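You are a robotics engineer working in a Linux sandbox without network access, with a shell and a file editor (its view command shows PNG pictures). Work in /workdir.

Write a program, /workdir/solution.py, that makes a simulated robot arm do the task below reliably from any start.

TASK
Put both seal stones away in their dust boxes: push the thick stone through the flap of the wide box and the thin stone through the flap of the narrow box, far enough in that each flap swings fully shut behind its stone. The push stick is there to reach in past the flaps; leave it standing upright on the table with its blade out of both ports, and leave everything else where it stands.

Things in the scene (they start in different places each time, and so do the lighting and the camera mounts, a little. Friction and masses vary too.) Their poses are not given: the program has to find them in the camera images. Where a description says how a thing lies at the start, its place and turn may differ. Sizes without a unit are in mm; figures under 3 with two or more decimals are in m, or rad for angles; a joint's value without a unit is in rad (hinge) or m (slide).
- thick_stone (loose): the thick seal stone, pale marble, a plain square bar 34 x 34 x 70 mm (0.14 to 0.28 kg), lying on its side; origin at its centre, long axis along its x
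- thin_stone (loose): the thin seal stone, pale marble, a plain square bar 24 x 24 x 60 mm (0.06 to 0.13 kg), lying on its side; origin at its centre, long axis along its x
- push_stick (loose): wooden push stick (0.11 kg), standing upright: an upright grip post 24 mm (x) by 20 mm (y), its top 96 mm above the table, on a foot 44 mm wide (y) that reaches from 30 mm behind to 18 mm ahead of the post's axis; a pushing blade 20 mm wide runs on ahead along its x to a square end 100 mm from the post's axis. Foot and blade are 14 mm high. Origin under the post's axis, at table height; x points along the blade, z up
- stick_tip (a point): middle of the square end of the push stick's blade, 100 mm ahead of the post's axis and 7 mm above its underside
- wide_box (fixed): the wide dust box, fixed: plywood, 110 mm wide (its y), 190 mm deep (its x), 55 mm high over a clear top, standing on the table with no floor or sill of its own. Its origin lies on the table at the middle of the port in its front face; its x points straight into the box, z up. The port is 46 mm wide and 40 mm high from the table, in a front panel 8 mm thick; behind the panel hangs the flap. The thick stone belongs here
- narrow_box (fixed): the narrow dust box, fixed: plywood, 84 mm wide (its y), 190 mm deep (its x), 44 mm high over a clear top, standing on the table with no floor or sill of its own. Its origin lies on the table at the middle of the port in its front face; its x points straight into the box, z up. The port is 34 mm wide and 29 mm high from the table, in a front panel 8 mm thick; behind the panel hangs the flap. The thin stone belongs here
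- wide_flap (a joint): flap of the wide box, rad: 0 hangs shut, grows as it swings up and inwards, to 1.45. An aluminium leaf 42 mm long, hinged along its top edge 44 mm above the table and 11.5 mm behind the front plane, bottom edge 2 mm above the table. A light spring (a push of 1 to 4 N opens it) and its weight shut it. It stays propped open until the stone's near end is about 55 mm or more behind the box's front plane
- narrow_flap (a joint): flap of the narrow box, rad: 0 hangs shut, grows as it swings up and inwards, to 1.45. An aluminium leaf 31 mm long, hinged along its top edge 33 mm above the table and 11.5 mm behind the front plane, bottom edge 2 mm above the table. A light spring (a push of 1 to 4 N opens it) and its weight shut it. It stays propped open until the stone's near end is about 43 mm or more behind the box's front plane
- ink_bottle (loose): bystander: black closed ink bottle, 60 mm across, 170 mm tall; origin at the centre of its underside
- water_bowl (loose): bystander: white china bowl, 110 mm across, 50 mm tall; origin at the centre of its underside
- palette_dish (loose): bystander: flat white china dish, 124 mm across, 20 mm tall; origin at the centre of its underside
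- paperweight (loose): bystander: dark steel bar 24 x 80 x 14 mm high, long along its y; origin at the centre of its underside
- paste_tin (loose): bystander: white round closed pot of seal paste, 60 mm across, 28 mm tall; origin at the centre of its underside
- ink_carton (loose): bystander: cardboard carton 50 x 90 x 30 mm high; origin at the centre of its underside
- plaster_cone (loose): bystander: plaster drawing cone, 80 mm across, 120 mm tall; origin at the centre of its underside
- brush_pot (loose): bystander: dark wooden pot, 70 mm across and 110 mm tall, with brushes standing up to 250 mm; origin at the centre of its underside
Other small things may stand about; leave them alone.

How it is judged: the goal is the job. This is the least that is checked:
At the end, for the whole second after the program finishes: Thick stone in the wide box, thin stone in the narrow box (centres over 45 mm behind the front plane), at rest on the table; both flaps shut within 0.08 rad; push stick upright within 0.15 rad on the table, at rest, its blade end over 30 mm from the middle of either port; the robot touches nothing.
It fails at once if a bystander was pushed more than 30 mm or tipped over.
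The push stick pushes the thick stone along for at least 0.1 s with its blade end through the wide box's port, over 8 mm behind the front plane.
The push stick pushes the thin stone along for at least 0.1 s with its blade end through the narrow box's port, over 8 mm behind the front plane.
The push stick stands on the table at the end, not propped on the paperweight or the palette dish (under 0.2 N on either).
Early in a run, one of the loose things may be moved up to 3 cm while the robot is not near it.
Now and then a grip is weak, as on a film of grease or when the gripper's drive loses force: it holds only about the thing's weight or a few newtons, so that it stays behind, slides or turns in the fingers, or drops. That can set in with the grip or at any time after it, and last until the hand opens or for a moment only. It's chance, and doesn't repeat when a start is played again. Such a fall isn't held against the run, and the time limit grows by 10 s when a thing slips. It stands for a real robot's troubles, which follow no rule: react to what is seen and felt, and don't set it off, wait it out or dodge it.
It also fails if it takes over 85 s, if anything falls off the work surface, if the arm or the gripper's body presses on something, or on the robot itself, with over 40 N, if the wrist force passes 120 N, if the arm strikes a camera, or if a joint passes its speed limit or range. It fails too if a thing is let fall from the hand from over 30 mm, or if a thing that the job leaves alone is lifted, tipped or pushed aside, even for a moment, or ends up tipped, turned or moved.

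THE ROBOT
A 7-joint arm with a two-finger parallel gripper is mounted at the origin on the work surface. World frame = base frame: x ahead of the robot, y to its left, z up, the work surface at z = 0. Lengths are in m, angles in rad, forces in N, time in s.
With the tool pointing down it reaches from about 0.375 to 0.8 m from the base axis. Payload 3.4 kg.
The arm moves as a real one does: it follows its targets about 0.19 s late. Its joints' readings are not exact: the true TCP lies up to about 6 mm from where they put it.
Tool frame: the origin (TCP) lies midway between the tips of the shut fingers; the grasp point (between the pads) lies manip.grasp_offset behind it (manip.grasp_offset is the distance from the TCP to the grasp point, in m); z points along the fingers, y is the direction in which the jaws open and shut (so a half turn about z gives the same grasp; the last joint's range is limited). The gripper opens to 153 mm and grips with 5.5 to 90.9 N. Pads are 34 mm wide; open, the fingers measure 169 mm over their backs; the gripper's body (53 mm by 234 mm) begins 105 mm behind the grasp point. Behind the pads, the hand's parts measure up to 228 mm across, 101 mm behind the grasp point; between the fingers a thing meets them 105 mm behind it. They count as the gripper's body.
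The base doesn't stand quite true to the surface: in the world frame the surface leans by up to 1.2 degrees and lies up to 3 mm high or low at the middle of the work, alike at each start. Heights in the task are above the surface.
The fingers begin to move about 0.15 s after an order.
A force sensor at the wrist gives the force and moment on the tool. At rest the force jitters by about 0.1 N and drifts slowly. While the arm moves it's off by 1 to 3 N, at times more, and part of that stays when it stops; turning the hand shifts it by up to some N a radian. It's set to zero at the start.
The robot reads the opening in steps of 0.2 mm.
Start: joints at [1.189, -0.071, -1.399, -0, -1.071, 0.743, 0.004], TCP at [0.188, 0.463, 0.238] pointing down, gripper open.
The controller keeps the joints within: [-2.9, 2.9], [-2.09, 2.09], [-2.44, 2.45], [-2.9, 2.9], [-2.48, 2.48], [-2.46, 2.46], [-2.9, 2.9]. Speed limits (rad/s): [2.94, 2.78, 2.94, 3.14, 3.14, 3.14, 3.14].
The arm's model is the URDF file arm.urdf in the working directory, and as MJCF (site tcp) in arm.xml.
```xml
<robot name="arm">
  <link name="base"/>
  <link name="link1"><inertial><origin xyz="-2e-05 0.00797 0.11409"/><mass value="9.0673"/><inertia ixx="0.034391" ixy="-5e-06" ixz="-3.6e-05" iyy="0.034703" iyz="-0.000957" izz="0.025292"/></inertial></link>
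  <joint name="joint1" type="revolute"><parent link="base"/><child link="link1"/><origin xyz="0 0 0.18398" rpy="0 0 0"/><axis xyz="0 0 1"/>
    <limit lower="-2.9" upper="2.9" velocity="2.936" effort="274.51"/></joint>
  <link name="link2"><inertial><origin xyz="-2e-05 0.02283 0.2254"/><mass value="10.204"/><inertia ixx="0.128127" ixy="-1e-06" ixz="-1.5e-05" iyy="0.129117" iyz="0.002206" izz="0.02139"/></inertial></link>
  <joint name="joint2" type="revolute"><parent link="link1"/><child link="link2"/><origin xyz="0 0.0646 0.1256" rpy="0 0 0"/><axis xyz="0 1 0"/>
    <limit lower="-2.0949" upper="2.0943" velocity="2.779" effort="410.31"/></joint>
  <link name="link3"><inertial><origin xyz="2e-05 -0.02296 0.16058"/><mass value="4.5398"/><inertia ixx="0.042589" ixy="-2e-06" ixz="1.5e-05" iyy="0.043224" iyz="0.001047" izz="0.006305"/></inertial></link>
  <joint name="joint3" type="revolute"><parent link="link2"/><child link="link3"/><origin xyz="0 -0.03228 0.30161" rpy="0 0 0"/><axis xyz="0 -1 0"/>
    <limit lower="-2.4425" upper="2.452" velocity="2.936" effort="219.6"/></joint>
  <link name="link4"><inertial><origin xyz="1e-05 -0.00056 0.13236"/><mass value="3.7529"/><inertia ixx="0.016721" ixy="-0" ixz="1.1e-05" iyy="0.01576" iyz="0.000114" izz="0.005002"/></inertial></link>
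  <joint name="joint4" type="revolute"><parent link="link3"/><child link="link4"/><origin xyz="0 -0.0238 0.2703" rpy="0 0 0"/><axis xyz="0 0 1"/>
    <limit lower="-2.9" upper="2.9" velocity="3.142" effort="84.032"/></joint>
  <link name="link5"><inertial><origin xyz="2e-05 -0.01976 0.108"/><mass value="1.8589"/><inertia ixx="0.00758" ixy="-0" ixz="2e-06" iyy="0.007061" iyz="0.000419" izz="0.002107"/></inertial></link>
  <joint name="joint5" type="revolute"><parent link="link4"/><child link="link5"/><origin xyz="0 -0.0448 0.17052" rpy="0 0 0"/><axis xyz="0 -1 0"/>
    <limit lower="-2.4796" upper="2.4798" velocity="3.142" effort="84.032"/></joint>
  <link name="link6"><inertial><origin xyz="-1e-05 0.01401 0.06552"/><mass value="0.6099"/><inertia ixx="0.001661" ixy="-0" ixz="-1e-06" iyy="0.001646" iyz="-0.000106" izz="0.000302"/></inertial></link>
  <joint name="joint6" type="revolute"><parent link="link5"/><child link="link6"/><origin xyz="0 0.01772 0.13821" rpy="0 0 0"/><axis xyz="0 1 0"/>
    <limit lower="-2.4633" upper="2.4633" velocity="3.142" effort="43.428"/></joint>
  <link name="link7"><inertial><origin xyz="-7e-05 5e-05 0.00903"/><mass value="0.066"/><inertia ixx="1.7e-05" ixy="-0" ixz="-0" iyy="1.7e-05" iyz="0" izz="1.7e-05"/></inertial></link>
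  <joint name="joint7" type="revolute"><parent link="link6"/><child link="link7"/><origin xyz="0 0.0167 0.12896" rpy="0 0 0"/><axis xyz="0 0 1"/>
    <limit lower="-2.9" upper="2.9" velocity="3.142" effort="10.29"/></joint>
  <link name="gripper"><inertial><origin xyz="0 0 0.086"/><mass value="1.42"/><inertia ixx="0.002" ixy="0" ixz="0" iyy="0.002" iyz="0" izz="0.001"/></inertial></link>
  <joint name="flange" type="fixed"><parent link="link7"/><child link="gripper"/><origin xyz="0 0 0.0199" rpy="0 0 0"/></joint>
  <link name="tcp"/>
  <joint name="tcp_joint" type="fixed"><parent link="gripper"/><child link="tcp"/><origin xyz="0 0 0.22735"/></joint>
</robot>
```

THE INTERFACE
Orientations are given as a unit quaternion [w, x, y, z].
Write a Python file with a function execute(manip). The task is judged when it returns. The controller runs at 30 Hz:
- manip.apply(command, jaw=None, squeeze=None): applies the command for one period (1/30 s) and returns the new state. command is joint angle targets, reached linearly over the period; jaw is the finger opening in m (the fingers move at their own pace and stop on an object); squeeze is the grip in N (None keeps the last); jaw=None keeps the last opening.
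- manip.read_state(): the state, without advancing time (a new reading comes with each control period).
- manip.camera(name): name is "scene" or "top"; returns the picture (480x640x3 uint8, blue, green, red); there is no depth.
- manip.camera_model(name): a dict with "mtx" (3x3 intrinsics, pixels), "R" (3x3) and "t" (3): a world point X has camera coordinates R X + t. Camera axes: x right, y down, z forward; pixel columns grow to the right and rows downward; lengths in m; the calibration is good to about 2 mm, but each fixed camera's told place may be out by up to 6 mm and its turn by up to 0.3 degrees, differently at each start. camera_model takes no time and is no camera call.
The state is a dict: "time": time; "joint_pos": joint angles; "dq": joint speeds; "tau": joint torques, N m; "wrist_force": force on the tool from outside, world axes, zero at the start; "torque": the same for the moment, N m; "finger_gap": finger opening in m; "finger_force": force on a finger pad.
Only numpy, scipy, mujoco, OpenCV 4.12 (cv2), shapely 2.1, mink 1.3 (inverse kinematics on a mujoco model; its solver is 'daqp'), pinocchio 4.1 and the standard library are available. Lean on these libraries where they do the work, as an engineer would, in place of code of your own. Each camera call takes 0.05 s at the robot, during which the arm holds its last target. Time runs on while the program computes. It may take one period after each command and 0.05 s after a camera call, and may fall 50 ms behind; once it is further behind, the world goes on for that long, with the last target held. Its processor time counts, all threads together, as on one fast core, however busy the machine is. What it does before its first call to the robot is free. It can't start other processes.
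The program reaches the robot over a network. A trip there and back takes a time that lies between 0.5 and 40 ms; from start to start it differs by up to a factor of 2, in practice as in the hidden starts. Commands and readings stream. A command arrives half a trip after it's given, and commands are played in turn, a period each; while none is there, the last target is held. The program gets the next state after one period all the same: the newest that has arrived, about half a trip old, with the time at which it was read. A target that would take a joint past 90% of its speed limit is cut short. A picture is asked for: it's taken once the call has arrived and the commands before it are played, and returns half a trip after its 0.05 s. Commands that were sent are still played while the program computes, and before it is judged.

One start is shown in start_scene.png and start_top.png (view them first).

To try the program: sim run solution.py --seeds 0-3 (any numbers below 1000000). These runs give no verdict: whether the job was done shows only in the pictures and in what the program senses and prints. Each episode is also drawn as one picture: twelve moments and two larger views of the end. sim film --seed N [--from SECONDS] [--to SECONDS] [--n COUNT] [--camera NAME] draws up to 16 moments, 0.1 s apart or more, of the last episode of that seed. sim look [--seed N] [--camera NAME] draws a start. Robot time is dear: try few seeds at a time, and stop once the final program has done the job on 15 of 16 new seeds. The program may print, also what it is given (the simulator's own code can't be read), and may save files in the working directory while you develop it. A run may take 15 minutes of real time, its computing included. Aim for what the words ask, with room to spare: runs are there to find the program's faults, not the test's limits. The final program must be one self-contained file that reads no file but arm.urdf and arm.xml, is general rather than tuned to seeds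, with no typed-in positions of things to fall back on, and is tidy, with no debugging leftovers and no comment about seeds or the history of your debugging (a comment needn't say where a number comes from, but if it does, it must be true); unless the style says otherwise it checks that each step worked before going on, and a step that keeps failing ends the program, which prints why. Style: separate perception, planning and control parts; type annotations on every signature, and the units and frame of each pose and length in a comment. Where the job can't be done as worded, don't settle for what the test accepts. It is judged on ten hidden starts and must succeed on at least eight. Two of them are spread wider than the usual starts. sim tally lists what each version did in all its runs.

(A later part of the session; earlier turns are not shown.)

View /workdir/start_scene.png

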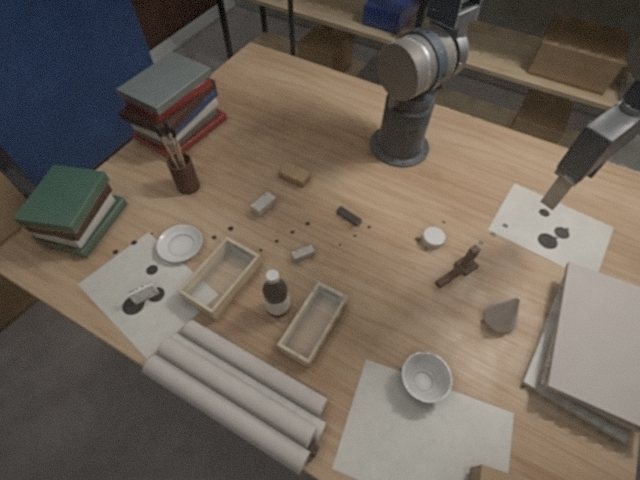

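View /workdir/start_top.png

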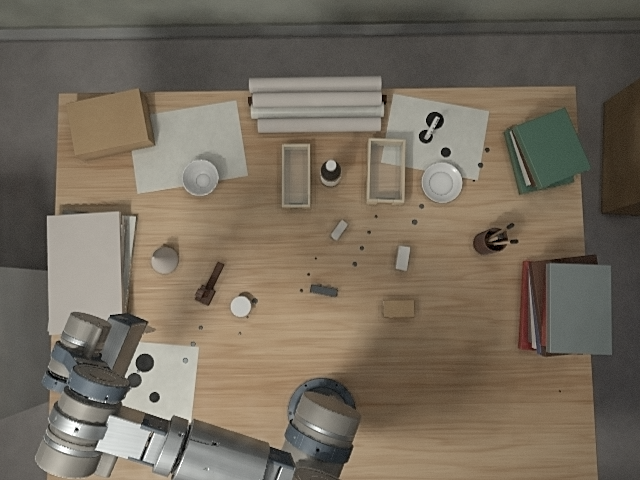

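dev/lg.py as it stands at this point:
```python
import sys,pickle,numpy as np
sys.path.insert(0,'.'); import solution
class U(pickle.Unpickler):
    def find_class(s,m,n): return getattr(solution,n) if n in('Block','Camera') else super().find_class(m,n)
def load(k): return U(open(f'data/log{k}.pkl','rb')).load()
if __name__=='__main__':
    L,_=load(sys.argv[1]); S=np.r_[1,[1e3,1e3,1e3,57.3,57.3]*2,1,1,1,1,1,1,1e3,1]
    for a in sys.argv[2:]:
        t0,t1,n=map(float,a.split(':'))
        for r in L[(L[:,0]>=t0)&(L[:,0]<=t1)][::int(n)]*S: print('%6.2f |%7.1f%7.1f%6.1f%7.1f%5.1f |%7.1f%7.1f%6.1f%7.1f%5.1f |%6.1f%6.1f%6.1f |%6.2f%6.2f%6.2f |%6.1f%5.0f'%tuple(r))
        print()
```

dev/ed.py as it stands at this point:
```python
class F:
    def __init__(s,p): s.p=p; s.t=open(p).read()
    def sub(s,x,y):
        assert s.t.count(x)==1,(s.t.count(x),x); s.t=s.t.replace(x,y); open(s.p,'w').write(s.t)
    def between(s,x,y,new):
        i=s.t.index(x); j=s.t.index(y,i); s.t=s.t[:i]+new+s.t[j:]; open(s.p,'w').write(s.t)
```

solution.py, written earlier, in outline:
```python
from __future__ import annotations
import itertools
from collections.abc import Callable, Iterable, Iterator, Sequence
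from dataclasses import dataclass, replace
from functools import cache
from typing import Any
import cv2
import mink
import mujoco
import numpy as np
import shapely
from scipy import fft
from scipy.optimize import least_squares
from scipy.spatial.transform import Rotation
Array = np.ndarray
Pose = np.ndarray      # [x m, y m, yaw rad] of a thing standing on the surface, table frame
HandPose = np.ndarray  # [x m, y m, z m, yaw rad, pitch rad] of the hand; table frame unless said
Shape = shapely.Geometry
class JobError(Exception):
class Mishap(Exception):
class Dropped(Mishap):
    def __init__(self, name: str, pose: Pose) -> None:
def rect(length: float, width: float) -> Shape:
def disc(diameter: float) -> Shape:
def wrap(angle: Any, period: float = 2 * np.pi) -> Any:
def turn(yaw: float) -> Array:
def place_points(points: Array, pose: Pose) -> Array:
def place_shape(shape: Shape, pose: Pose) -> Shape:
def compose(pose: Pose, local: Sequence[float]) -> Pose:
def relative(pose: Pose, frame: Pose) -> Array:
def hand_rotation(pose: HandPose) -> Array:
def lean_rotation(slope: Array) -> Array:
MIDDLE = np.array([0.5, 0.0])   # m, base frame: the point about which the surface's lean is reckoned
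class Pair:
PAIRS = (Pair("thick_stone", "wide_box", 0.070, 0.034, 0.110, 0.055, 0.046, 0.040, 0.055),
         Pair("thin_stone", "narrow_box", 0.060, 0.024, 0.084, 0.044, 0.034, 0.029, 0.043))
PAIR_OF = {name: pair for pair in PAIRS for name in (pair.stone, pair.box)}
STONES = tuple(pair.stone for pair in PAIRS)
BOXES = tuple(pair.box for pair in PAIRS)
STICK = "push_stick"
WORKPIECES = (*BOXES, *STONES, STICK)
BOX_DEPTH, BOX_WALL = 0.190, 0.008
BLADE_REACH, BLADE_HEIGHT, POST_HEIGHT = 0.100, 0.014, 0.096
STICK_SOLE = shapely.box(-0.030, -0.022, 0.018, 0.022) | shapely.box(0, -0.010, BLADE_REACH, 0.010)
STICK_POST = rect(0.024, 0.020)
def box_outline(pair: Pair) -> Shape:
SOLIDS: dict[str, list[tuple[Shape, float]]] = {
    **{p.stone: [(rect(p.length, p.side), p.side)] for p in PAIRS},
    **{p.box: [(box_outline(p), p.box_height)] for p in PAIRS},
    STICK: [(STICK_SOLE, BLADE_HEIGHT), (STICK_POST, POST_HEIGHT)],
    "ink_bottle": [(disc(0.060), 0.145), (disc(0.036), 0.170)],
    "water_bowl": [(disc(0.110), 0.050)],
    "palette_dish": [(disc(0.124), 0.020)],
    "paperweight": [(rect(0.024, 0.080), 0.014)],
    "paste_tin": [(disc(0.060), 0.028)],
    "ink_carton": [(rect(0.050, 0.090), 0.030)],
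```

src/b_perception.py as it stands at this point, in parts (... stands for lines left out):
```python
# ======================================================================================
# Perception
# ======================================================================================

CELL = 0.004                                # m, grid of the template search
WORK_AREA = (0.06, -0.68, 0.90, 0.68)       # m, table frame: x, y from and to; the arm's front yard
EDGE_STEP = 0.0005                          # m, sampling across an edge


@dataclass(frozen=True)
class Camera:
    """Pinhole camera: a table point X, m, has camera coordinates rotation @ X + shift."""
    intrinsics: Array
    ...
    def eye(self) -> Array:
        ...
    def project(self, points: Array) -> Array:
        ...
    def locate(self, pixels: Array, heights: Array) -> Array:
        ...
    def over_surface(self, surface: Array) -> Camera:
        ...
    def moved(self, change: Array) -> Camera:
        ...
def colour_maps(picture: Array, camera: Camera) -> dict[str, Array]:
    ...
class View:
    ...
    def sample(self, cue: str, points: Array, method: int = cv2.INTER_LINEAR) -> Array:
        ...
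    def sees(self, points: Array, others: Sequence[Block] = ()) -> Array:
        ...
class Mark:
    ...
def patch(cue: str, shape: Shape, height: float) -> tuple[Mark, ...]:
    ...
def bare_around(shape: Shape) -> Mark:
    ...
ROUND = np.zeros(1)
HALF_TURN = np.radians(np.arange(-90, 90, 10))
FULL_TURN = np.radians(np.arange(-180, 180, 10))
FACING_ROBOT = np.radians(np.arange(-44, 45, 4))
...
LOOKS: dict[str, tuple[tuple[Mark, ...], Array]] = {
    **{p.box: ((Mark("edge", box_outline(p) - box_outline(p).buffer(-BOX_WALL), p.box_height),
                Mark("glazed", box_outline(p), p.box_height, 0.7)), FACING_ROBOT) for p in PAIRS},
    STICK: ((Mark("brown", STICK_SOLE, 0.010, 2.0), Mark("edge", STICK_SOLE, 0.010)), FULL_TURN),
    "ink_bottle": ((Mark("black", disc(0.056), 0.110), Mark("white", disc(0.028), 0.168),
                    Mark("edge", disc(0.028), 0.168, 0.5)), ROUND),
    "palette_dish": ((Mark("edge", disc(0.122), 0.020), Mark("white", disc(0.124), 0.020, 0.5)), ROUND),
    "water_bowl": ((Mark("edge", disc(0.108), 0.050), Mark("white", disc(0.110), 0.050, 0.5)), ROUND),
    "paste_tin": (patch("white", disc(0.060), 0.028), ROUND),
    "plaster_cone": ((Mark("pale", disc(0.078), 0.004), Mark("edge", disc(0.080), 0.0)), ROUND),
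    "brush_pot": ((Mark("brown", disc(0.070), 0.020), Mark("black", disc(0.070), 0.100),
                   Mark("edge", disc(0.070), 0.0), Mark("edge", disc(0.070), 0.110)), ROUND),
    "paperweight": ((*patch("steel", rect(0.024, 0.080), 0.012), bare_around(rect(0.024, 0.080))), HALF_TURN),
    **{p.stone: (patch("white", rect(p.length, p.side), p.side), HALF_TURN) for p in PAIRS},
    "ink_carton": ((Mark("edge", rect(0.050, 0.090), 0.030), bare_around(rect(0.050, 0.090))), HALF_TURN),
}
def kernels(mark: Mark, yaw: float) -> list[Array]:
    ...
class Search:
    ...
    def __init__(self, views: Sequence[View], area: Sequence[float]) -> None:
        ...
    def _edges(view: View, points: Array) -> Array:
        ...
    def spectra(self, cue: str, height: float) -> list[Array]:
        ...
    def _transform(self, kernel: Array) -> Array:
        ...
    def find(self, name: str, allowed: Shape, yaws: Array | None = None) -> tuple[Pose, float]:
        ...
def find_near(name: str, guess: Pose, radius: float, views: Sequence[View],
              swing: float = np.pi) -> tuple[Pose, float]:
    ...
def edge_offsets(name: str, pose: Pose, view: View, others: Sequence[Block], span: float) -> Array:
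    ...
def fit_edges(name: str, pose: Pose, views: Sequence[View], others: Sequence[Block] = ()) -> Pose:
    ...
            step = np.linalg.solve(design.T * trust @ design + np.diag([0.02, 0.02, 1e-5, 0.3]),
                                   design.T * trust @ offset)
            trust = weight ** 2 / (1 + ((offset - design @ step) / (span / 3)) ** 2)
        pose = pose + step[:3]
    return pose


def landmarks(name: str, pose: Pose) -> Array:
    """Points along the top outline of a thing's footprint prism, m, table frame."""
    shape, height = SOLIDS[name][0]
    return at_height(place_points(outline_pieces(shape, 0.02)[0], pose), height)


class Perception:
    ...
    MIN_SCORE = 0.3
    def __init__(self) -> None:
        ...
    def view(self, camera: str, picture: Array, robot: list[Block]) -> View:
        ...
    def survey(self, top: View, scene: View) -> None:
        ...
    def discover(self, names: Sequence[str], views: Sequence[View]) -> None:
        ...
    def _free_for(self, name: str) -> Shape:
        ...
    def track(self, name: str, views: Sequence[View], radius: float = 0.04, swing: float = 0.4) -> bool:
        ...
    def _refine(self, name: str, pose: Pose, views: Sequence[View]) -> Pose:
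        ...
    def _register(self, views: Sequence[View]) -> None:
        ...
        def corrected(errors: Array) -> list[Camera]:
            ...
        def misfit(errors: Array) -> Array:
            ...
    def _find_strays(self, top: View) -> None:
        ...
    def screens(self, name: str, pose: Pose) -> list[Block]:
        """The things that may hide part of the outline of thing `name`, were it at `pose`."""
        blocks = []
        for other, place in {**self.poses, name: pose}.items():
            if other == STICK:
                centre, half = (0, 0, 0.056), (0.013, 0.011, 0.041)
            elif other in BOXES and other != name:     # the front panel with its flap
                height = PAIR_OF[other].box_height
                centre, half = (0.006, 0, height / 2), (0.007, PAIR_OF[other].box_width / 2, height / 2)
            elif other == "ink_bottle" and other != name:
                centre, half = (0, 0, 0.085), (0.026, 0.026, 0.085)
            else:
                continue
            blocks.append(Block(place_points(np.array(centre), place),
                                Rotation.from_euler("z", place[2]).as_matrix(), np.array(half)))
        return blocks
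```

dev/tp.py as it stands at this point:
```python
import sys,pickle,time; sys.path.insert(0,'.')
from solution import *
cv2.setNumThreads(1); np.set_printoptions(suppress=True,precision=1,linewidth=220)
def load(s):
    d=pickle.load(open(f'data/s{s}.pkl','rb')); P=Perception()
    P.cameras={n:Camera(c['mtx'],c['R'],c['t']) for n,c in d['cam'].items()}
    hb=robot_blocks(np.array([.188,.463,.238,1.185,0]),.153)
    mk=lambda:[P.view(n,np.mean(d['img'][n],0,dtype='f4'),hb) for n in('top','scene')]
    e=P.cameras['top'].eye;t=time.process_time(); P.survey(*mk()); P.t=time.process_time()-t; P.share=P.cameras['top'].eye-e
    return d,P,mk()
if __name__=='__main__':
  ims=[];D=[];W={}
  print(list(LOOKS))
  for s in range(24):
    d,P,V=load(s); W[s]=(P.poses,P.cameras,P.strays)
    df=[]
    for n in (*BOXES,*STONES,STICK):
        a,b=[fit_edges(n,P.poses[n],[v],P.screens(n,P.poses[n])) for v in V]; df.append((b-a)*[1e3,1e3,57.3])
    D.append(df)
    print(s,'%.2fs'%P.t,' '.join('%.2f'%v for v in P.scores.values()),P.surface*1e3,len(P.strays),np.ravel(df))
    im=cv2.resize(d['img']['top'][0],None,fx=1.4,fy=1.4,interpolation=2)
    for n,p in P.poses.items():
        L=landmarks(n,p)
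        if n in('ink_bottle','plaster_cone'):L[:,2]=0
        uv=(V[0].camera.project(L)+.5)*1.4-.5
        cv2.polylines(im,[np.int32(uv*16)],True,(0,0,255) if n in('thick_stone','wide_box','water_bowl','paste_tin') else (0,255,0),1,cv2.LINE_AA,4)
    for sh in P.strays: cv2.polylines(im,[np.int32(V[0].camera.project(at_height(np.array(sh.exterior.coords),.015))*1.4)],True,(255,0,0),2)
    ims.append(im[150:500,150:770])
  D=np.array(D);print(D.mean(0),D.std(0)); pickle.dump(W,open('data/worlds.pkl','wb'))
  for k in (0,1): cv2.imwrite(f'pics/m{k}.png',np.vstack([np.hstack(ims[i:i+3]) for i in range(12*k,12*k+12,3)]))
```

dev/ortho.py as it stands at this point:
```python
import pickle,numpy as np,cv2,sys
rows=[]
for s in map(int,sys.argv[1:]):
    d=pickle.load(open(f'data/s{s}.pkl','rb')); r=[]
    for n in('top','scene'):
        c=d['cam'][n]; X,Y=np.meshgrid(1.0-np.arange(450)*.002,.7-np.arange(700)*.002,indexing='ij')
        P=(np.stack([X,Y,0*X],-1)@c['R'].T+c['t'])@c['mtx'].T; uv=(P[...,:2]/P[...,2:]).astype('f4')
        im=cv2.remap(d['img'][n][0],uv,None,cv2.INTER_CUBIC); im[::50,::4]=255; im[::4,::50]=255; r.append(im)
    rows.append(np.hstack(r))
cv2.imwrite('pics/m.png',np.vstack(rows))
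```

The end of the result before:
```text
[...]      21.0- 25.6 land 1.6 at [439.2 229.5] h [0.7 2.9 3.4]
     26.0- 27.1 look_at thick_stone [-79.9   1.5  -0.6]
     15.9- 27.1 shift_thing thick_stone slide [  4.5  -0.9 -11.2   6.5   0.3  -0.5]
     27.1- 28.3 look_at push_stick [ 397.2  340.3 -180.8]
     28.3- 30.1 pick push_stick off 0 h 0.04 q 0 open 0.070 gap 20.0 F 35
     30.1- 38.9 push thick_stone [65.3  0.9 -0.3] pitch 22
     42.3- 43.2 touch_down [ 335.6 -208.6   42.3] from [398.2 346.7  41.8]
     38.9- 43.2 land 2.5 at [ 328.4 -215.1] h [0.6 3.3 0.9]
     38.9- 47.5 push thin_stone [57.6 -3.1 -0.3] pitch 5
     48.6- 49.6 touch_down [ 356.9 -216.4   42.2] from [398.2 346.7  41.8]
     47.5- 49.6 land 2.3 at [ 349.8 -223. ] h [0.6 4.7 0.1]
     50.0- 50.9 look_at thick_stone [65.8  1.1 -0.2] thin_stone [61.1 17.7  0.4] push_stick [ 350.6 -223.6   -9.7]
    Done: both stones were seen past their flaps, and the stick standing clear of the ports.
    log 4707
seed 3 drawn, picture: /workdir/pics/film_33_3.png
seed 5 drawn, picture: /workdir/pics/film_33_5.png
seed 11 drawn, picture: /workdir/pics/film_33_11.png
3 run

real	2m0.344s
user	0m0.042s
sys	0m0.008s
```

```bash
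cd /workdir; cat > dev/lv.py <<'E'
import sys; sys.path.insert(0,'dev')
from lg import *; from solution import *
cols=[]
for a in sys.argv[1:]:
    k,t,n=a.split(':'); L,IM=load(k); t=float(t)
    i=min((i for i,x in enumerate(IM) if x[1]=='scene'),key=lambda i:abs(IM[i][0]-t))
    P=Perception(); P.poses=dict(IM[i][5]); P.cameras={x[1]:x[4] for x in IM[i-1:i+1]}
    V=[P.view(x[1],x[2].astype('f4'),x[3]) for x in IM[i-1:i+1]]; P.scores={n:.5}
    ok=P.track(n,V,.05,np.pi); print(a,ok,Planner(P.poses,[]).stone_in_box(PAIR_OF[n])*[1e3,1e3,57.3] if n in STONES else P.poses[n],[v.sees(landmarks(n,P.poses[n])).mean() for v in V]); col=[]
    for v,x in zip(V,IM[i-1:i+1]):
        uv=v.camera.project(landmarks(n,P.poses[n])); r=32; c=uv.mean(0).astype(int)-r; f=384/(2*r)
        im=np.clip(cv2.resize(x[2][c[1]:c[1]+2*r,c[0]:c[0]+2*r],(384,384),interpolation=2)*1.7-30,0,255).astype('u1')
        for q in (uv-c+.5)*f-.5: cv2.circle(im,tuple(q.round().astype(int)),1,(0,0,255),-1)
        col.append(im)
    cols.append(np.vstack(col))
cv2.imwrite('pics/m.png',np.hstack(cols))
E
python dev/lv.py 2500:11.5:thick_stone 2500:20:thick_stone 2500:28.9:thick_stone 2500:42.8:thick_stone 4707:50.8:thin_stone; python dev/lg.py 2500 18.6:19.2:1 13.3:14:1
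```

View /workdir/pics/m.png

```text
2500:11.5:thick_stone True [-88.26902742  -1.08300224  -6.51415555] [np.float64(0.0), np.float64(1.0)]
2500:20:thick_stone True [-71.93134036  -2.89834317 -10.03485988] [np.float64(0.0), np.float64(1.0)]
2500:28.9:thick_stone True [-73.86192448  -0.38157439 -12.32013293] [np.float64(0.0), np.float64(1.0)]
2500:42.8:thick_stone True [-7.46717708e+01 -2.10353650e-02  4.19996832e-01] [np.float64(0.0), np.float64(1.0)]
4707:50.8:thin_stone True [58.12685296 -3.34398226  0.16418395] [np.float64(0.7), np.float64(1.0)]
 18.60 |  464.3 -157.6   6.0   -9.7  0.0 |  464.8 -157.8   6.6   -9.7 -0.1 |   2.0  -0.6   6.1 |  0.06  0.10  0.09 |  38.0   31
 18.63 |  464.3 -157.6   6.0   -9.7  0.0 |  464.8 -157.8   6.6   -9.7 -0.1 |   1.6  -0.4   6.1 |  0.05  0.10  0.09 |  38.0   31
 18.67 |  464.3 -157.6   6.0   -9.7  0.0 |  464.7 -157.8   6.6   -9.7 -0.1 |   1.8  -0.6   6.1 |  0.06  0.11  0.09 |  38.0   31
 18.70 |  464.3 -157.6   6.0   -9.7  0.0 |  464.8 -157.8   6.5   -9.7 -0.1 |   2.3  -0.4   0.7 |  0.02 -0.06  0.08 |  33.8   26
 18.73 |  464.3 -157.6   6.0   -9.7  0.0 |  464.8 -157.8   6.5   -9.7 -0.1 |   3.1  -1.2   1.7 |  0.04 -0.21  0.10 |  34.0   15
 18.77 |  464.3 -157.6   6.0   -9.7  0.0 |  464.8 -157.8   6.4   -9.7 -0.1 |   2.7  -1.2   0.2 | -0.09 -0.17  0.08 |  35.5    0
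 18.80 |  464.3 -157.6   6.0   -9.7  0.0 |  464.7 -157.8   6.4   -9.7 -0.0 |   2.8  -1.2   0.1 | -0.09 -0.18  0.08 |  40.1    0
 18.83 |  464.3 -157.6   6.0   -9.7  0.0 |  464.7 -157.7   6.3   -9.7 -0.0 |   2.8  -1.3   0.1 | -0.08 -0.18  0.09 |  46.0    0
 18.87 |  464.3 -157.6   6.0   -9.7  0.0 |  464.7 -157.7   6.3   -9.7 -0.0 |   3.1  -1.3  -0.0 | -0.08 -0.17  0.09 |  52.8    0
 18.90 |  464.3 -157.6   6.0   -9.7  0.0 |  464.7 -157.7   6.3   -9.7 -0.0 |   3.1  -1.3   0.1 | -0.08 -0.19  0.09 |  59.9    0
 18.93 |  464.3 -157.6   6.0   -9.7  0.0 |  464.6 -157.7   6.2   -9.7 -0.0 |   3.2  -1.4  -0.0 | -0.08 -0.18  0.09 |  67.1    0
 18.97 |  464.3 -157.6   6.0   -9.7  0.0 |  464.6 -157.7   6.2   -9.7 -0.0 |   3.0  -1.2  -0.1 | -0.08 -0.18  0.09 |  74.3    0
 19.00 |  464.3 -157.6   6.2   -9.7  0.0 |  464.6 -157.7   6.2   -9.7 -0.0 |   3.0  -1.4   0.2 | -0.09 -0.18  0.09 |  79.2    0
 19.03 |  464.3 -157.6   7.1   -9.7  0.0 |  464.6 -157.7   6.2   -9.7 -0.0 |   3.1  -1.2   0.2 | -0.09 -0.18  0.09 |  81.7    0
 19.07 |  464.3 -157.6   9.3   -9.7  0.0 |  464.6 -157.7   6.2   -9.7 -0.0 |   2.9  -1.2   0.2 | -0.09 -0.17  0.08 |  82.8    0
 19.10 |  464.3 -157.6  12.8   -9.7  0.0 |  464.6 -157.7   6.2   -9.7 -0.0 |   3.0  -1.3   0.1 | -0.09 -0.17  0.09 |  83.4    0
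 19.13 |  464.3 -157.6  17.4   -9.7  0.0 |  464.6 -157.7   6.2   -9.7 -0.0 |   3.0  -1.3  -0.1 | -0.09 -0.18  0.08 |  83.8    0
 19.17 |  464.3 -157.6  22.7   -9.7  0.0 |  464.5 -157.7   6.3   -9.7 -0.0 |   3.3  -1.5  -0.5 | -0.11 -0.22  0.08 |  83.8    0
 19.20 |  464.3 -157.6  28.3   -9.7  0.0 |  464.1 -157.5   6.8   -9.7  0.0 |   3.4  -1.3  -0.9 | -0.10 -0.22  0.09 |  84.0    0

 13.31 |  457.2 -157.2   6.0  -11.4  0.0 |  457.8 -157.3   7.0  -11.4 -0.1 |   3.1  -1.6  -0.2 | -0.09 -0.18  0.09 |  71.8    0
 13.34 |  457.2 -157.2   6.0  -11.4  0.0 |  457.8 -157.3   6.9  -11.4 -0.1 |   3.1  -1.5  -0.0 | -0.09 -0.17  0.09 |  65.2    0
 13.38 |  457.2 -157.2   6.0  -11.4  0.0 |  457.7 -157.3   6.8  -11.4 -0.1 |   3.0  -1.3  -0.2 | -0.09 -0.17  0.08 |  58.1    0
 13.41 |  457.2 -157.2   6.0  -11.4  0.0 |  457.7 -157.3   6.7  -11.4 -0.1 |   3.1  -1.5  -0.1 | -0.09 -0.18  0.09 |  50.9    0
 13.44 |  457.2 -157.2   6.0  -11.4  0.0 |  457.7 -157.3   6.6  -11.4 -0.1 |   3.1  -1.6  -0.1 | -0.10 -0.17  0.09 |  43.7    0
 13.47 |  457.2 -157.2   6.0  -11.4  0.0 |  457.6 -157.3   6.5  -11.4 -0.1 |   3.1  -1.3   1.1 |  0.11 -0.23  0.14 |  36.5   20
 13.51 |  457.2 -157.2   6.0  -11.4  0.0 |  457.6 -157.3   6.5  -11.4 -0.1 |   2.5  -1.3   5.0 | -0.02 -0.08  0.07 |  36.1   32
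 13.54 |  457.2 -157.2   6.0  -11.4  0.0 |  457.6 -157.3   6.5  -11.4 -0.1 |   2.4  -0.9   5.2 |  0.05 -0.05  0.07 |  36.1   32
 13.57 |  457.2 -157.2   6.0  -11.4  0.0 |  457.6 -157.3   6.5  -11.4 -0.1 |   2.4  -1.1   5.2 |  0.05 -0.06  0.06 |  36.1   32
 13.61 |  457.2 -157.2   6.1  -11.4  0.0 |  457.7 -157.3   6.5  -11.4 -0.1 |   2.5  -1.0   5.3 |  0.05 -0.06  0.06 |  36.1   32
 13.64 |  457.2 -157.2   6.9  -11.4  0.0 |  457.6 -157.3   6.5  -11.4 -0.1 |   2.4  -1.0   5.4 |  0.05 -0.06  0.07 |  36.1   32
 13.68 |  457.2 -157.2   8.4  -11.4  0.0 |  457.6 -157.3   6.5  -11.4 -0.1 |   2.5  -1.0   5.3 |  0.06 -0.06  0.06 |  36.1   32
 13.71 |  457.2 -157.2  10.8  -11.4  0.0 |  457.6 -157.3   6.5  -11.4 -0.1 |   2.3  -0.9   5.1 |  0.06 -0.06  0.07 |  36.1   32
 13.74 |  457.2 -157.2  13.5  -11.4  0.0 |  457.7 -157.3   6.5  -11.4 -0.1 |   2.3  -1.1   3.1 |  0.04  0.00  0.08 |  36.1   32
 13.78 |  457.2 -157.2  16.2  -11.4  0.0 |  457.7 -157.3   6.6  -11.4 -0.1 |   3.3  -1.5  -2.4 | -0.09 -0.20  0.10 |  36.1   32
 13.81 |  457.2 -157.2  18.6  -11.4  0.0 |  457.6 -157.3   6.9  -11.4 -0.0 |   3.9  -1.8  -2.7 | -0.11 -0.25  0.09 |  36.1   32
 13.84 |  457.3 -157.2  20.1  -11.3  0.0 |  457.0 -157.1   7.5  -11.4  0.0 |   3.4  -1.7  -2.7 | -0.09 -0.20  0.09 |  36.1   32
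 13.88 |  458.0 -157.2  20.9  -11.0  0.0 |  456.4 -156.9   8.8  -11.4  0.1 |   2.6  -1.7  -2.8 | -0.08 -0.14  0.09 |  36.1   32
 13.91 |  459.4 -157.3  21.0  -10.4  0.0 |  456.1 -156.8  10.5  -11.4  0.2 |   2.7  -1.2  -2.4 | -0.07 -0.12  0.09 |  36.1   32
 13.94 |  461.4 -157.3  21.0   -9.4  0.0 |  456.2 -156.8  12.6  -11.4  0.1 |   2.6  -1.2  -2.2 | -0.07 -0.11  0.08 |  36.1   32
 13.97 |  463.8 -157.3  21.0   -8.2  0.0 |  456.9 -157.0  14.8  -11.3  0.1 |   2.6  -1.1  -1.8 | -0.08 -0.13  0.08 |  36.1   32
```

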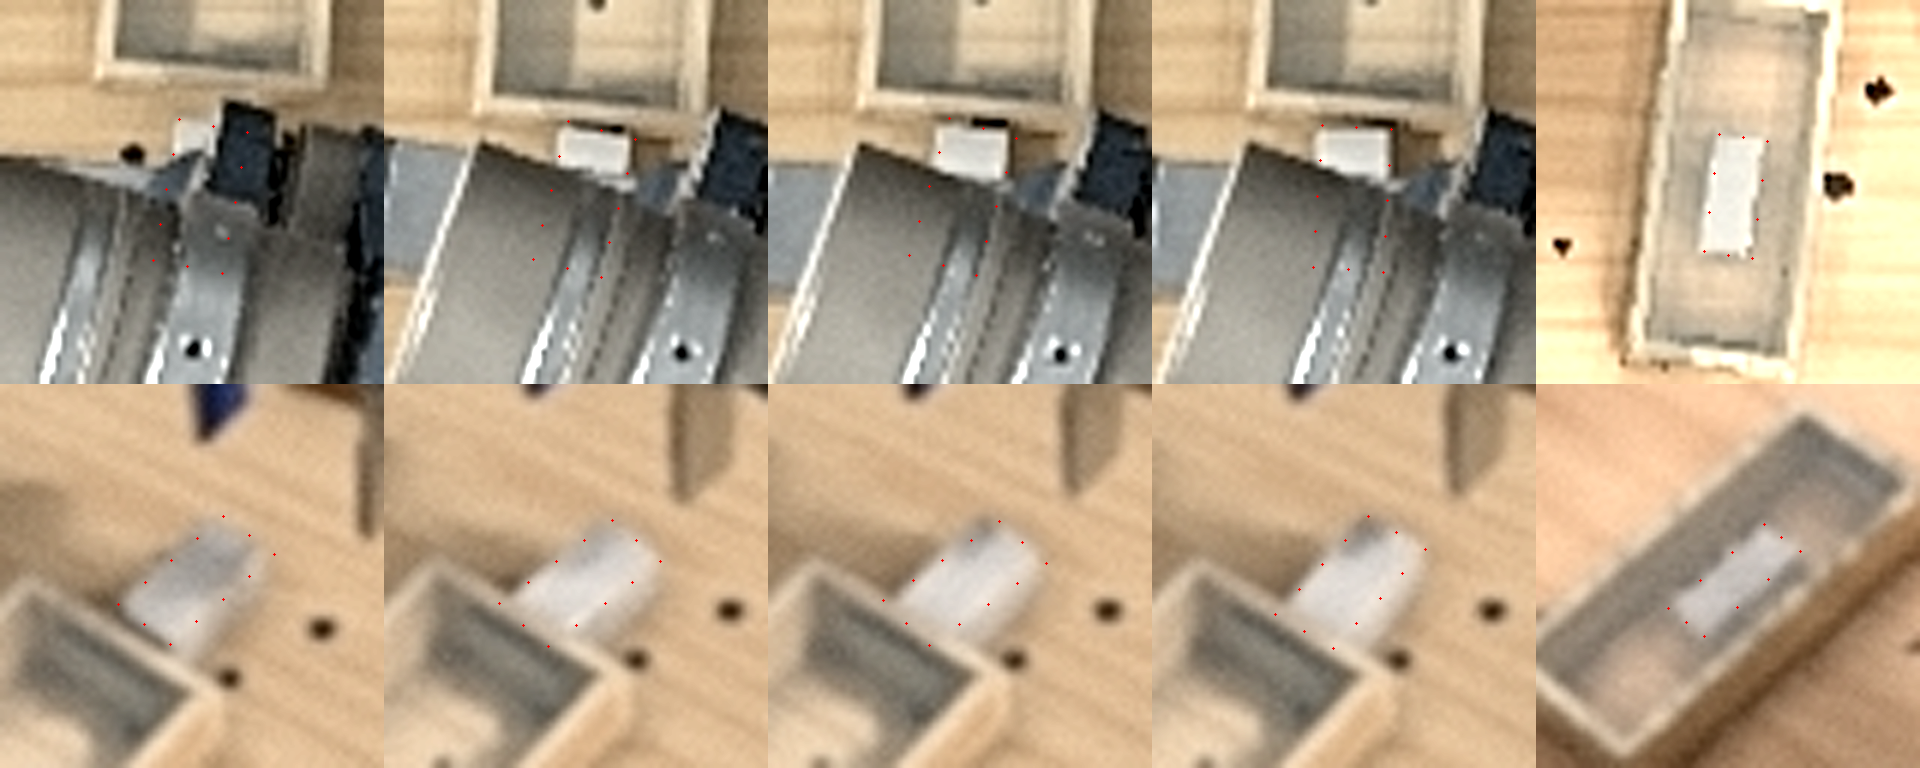

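```bash
cd /workdir; grep -c fit_stone src/b_perception.py; python - <<'E'
import sys; sys.path.insert(0,'dev')
from ed import F
b=F('src/b_perception.py')
if 'def fit_stone' not in b.t:
  b.sub("def landmarks(",'''def face_covers(name: str, pose: Pose, camera: Camera, cols: Array, rows: Array) -> Array:
    """The blurred share (pixels, 3) of each pixel that a stone's top, near end and near side cover."""
    pair = PAIR_OF[name]
    half = np.array([pair.length, pair.side, pair.side]) / 2
    facing = np.r_[np.sign(relative(camera.eye, pose)[:2]), 1.0]
    covers = []
    for axis in range(3):
        ticks = [(np.arange(count) + 0.5) / count * 2 - 1 for count in (18, 9, 9)]
        ticks[axis] = facing[axis:axis + 1]
        spots = np.stack(np.meshgrid(*ticks, indexing="ij"), axis=-1).squeeze() * half + (0, 0, half[2])
        pixels = camera.project(place_points(spots, pose))
        area = abs(np.linalg.det([pixels[1, 0] - pixels[0, 0], pixels[0, 1] - pixels[0, 0]]))
        across, down = (np.exp(-0.5 * ((line[:, None] - pixels[..., k].ravel()) / COLOUR_BLUR) ** 2)
                        for k, line in enumerate((cols, rows)))
        covers.append((down @ across.T).ravel() * area / (2 * np.pi * COLOUR_BLUR ** 2))
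    return np.column_stack(covers)


def fit_stone(name: str, pose: Pose, views: Sequence[View], others: Sequence[Block]) -> Pose:
    """Refine a stone's pose by matching its faces to the pictures' hue, which shadows hardly change."""
    windows = []
    for view in views:
        outline = sample_points(footprint(name, pose).buffer(0.012), 0.01)
        corners = view.camera.project(np.vstack([at_height(outline, z) for z in (0, PAIR_OF[name].side)]))
        cols, rows = (np.arange(max(int(corners[:, k].min()), 0), min(int(corners[:, k].max()) + 1, size))
                      for k, size in enumerate(view.maps["cool"].shape[::-1]))
        pixels = np.dstack(np.meshgrid(cols, rows)).reshape(-1, 2).astype(float)
        ground = at_height(view.camera.locate(pixels, np.zeros(len(pixels))), 0.0)
        used = shapely.contains_xy(shapely.multipoints(corners).convex_hull, *pixels.T) & view.sees(ground, others)
        if used.sum() > 50:
            windows.append((view.camera, cols, rows, used, view.maps[CUE][np.ix_(rows, cols)].ravel()[used]))

    def misfit(step: Array) -> Array:
        errors = [step * (3, 3, 0.1)]
        for camera, cols, rows, used, hue in windows:
            design = np.c_[face_covers(name, pose + step, camera, cols, rows)[used], np.ones(len(hue))]
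            errors.append(design @ np.linalg.solve(design.T @ design + RIDGE * np.eye(4), design.T @ hue) - hue)
        return np.concatenate(errors)

    return pose + least_squares(misfit, np.zeros(3), x_scale=(0.002, 0.002, 0.05), loss="soft_l1",
                                f_scale=0.03, ftol=1e-3).x


def landmarks(''')
  b.sub("EDGE_STEP = ","COLOUR_BLUR = 1.3                           # pixels, how far the cameras smear colour\nCUE='cool';RIDGE=0.3\nEDGE_STEP = ")
  b.sub('''            "glazed":''','''            "lin": cool*grey/np.median(grey[rows,cols]),"mid": cool*np.sqrt(grey/np.median(grey[rows,cols])),
            "glazed":''')
  b.sub("(0.006, 0, height / 2), (0.007, PAIR_OF[other].box_width / 2, height / 2)","(0.014, 0, height / 2), (0.018, PAIR_OF[other].box_width / 2 + 0.004, height / 2)")
E
sh dev/mk; cat > dev/ts.py <<'E'
import sys; sys.path.insert(0,'dev')
import tp,lg,pickle,time,solution as S; from solution import *
W=pickle.load(open('data/worlds.pkl','rb')); U=np.array([1e3,1e3,57.3]); np.set_printoptions(precision=2)
sets=[]
for s in range(24):
    d=pickle.load(open(f'data/s{s}.pkl','rb')); P=Perception(); P.poses,P.cameras=W[s][:2]
    sets.append((P,[P.view(n,np.mean(d['img'][n],0,dtype='f4'),[]) for n in('top','scene')]))
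looks=[]
for k,t,n in [('2500',t,0) for t in(11.5,16.6,20,23.2,28.9,32,37,42.8)]+[('2500',52.5,1),('5964',12,0),('5964',17.3,0),('5964',28.9,1),('4707',10.8,1),('4707',15.9,1),('4707',27,0)]:
    L,IM=lg.load(k); n=STONES[n]; i=min((i for i,x in enumerate(IM) if x[1]=='scene'),key=lambda i:abs(IM[i][0]-t)); x=IM[i]
    P=Perception(); P.poses=dict(x[5]); P.cameras={'scene':x[4]}; v=P.view('scene',x[2].astype('f4'),x[3]); looks.append((P,v,n,find_near(n,P.poses[n],.04,[v])[0]))
for cue,blur in [('edge',0),('cool',1.),('cool',1.3),('cool',1.7),('mid',1.3),('lin',1.3)]:
    S.CUE=cue; S.COLOUR_BLUR=blur; fit=fit_edges if cue=='edge' else fit_stone; t=time.process_time()
    D=np.array([[relative(fit(n,P.poses[n]+[.002,-.002,.05],[v],P.screens(n,P.poses[n])),np.r_[P.poses[n][:2],0])-[0,0,P.poses[n][2]] for v in V] for P,V in sets for n in STONES])*U
    print(cue,blur,'%.0fms'%((time.process_time()-t)/96*1e3),'top',D[:,0].mean(0),D[:,0].std(0),'scene',D[:,1].mean(0),D[:,1].std(0),'diff',(D[:,0]-D[:,1]).std(0))
    R=np.array([relative(fit(n,p,[v],P.screens(n,p)),P.poses[PAIR_OF[n].box]) for P,v,n,p in looks]); R[:,2]=wrap(R[:,2],np.pi); print((R*U).T.round(1))
E
OMP_NUM_THREADS=1 python dev/ts.py
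```

```text
0
edge 0 4ms top [-0.01  0.01 -0.01] [0.15 0.12 0.29] scene [ 0.03 -0.02  0.06] [0.24 0.17 0.36] diff [0.35 0.27 0.62]
[[-50.8 -37.4 -37.  -37.5 -38.9 -39.7 -39.  -40.2 -75.1 -48.4 -40.3 -39.2 -55.7 -34.6 -45.1]
 [ -1.4  -1.5  -2.5  -1.7  -0.4   1.   -1.4  -0.3   0.6  -6.9   0.3   1.7  -7.9  -0.    1.7]
 [ -6.   -4.7 -12.   -4.9 -12.1  -6.1  -8.9  -0.8  -1.3  -2.1  -0.7  -0.4  -1.1   0.1  -0.2]]
cool 1.0 29ms top [0.68 0.07 0.13] [0.55 0.73 0.46] scene [-0.63 -0.34  0.21] [1.33 1.53 1.13] diff [1.43 1.73 1.16]
[[-50.4 -37.4 -37.3 -37.  -38.8 -38.1 -38.6 -39.  -74.1 -50.  -41.7 -40.8 -55.1 -33.8 -46.1]
 [ -4.5  -3.5  -4.8  -3.7  -3.7  -2.9  -3.8  -2.1  -0.5  -8.2  -1.5   0.2  -6.6   0.5   0.4]
 [ -0.9   6.3  -6.4  -4.4  -3.6  -8.   -5.4   3.2  -1.1  -2.8  -0.7  -1.1   1.6   1.2  -0.4]]
cool 1.3 25ms top [0.72 0.06 0.14] [0.61 0.85 0.55] scene [-0.68 -0.33  0.15] [1.39 1.56 1.12] diff [1.52 1.82 1.14]
[[-50.5 -37.5 -37.5 -37.2 -39.  -38.3 -38.7 -39.1 -73.9 -50.  -41.8 -40.9 -55.  -33.7 -46.3]
 [ -4.5  -3.5  -4.8  -3.8  -3.7  -3.   -3.8  -2.2  -0.4  -8.2  -1.5   0.2  -6.4   0.5   0.4]
 [ -1.2   6.   -6.5  -4.8  -3.7  -8.5  -5.5   3.1  -1.   -3.1  -1.   -0.7   1.9   1.1  -0.7]]
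cool 1.7 27ms top [0.81 0.11 0.17] [0.73 1.06 0.64] scene [-0.67 -0.3   0.12] [1.57 1.63 1.13] diff [1.72 1.7  1.12]
[[-50.7 -37.6 -37.7 -37.4 -39.1 -38.6 -38.9 -39.4 -73.8 -50.2 -42.1 -41.  -54.8 -33.6 -46.7]
 [ -4.6  -3.6  -4.8  -3.9  -3.7  -3.1  -3.8  -2.3  -0.4  -8.3  -1.5   0.2  -6.2   0.6   0.3]
 [ -1.6   5.9  -6.9  -5.2  -4.   -9.   -6.    2.9  -1.   -3.5  -1.4  -0.3   1.9   0.8  -0.9]]
mid 1.3 23ms top [0.4  0.18 0.1 ] [0.43 0.61 0.46] scene [-0.16 -0.06  0.1 ] [1.08 1.23 0.81] diff [1.16 1.14 0.86]
[[-50.6 -37.8 -37.1 -37.7 -38.5 -38.8 -38.3 -38.7 -74.4 -49.8 -41.7 -40.6 -55.2 -33.9 -45.8]
 [ -4.3  -3.4  -4.2  -3.6  -3.2  -2.9  -3.2  -1.7  -0.1  -7.6  -0.9   0.7  -7.1   0.2   0.9]
 [ -0.8   7.1  -6.4  -3.2  -3.4  -7.1  -5.3   3.6  -0.9  -3.1  -1.1  -0.4   0.9   0.3  -0.7]]
lin 1.3 23ms top [0.15 0.15 0.07] [0.31 0.51 0.41] scene [0.08 0.08 0.07] [0.93 1.05 0.66] diff [0.98 0.96 0.76]
[[-50.8 -38.  -36.7 -38.2 -38.1 -39.2 -37.9 -38.2 -74.7 -49.6 -41.6 -40.3 -55.3 -34.  -45.6]
 [ -4.2  -3.3  -3.5  -3.5  -2.6  -2.7  -2.6  -1.2   0.2  -7.1  -0.5   1.1  -7.4  -0.2   1.1]
 [ -0.5   7.9  -6.8  -1.9  -3.6  -5.8  -5.6   3.8  -0.8  -3.1  -1.2  -0.1   0.2  -0.3  -0.8]]
```

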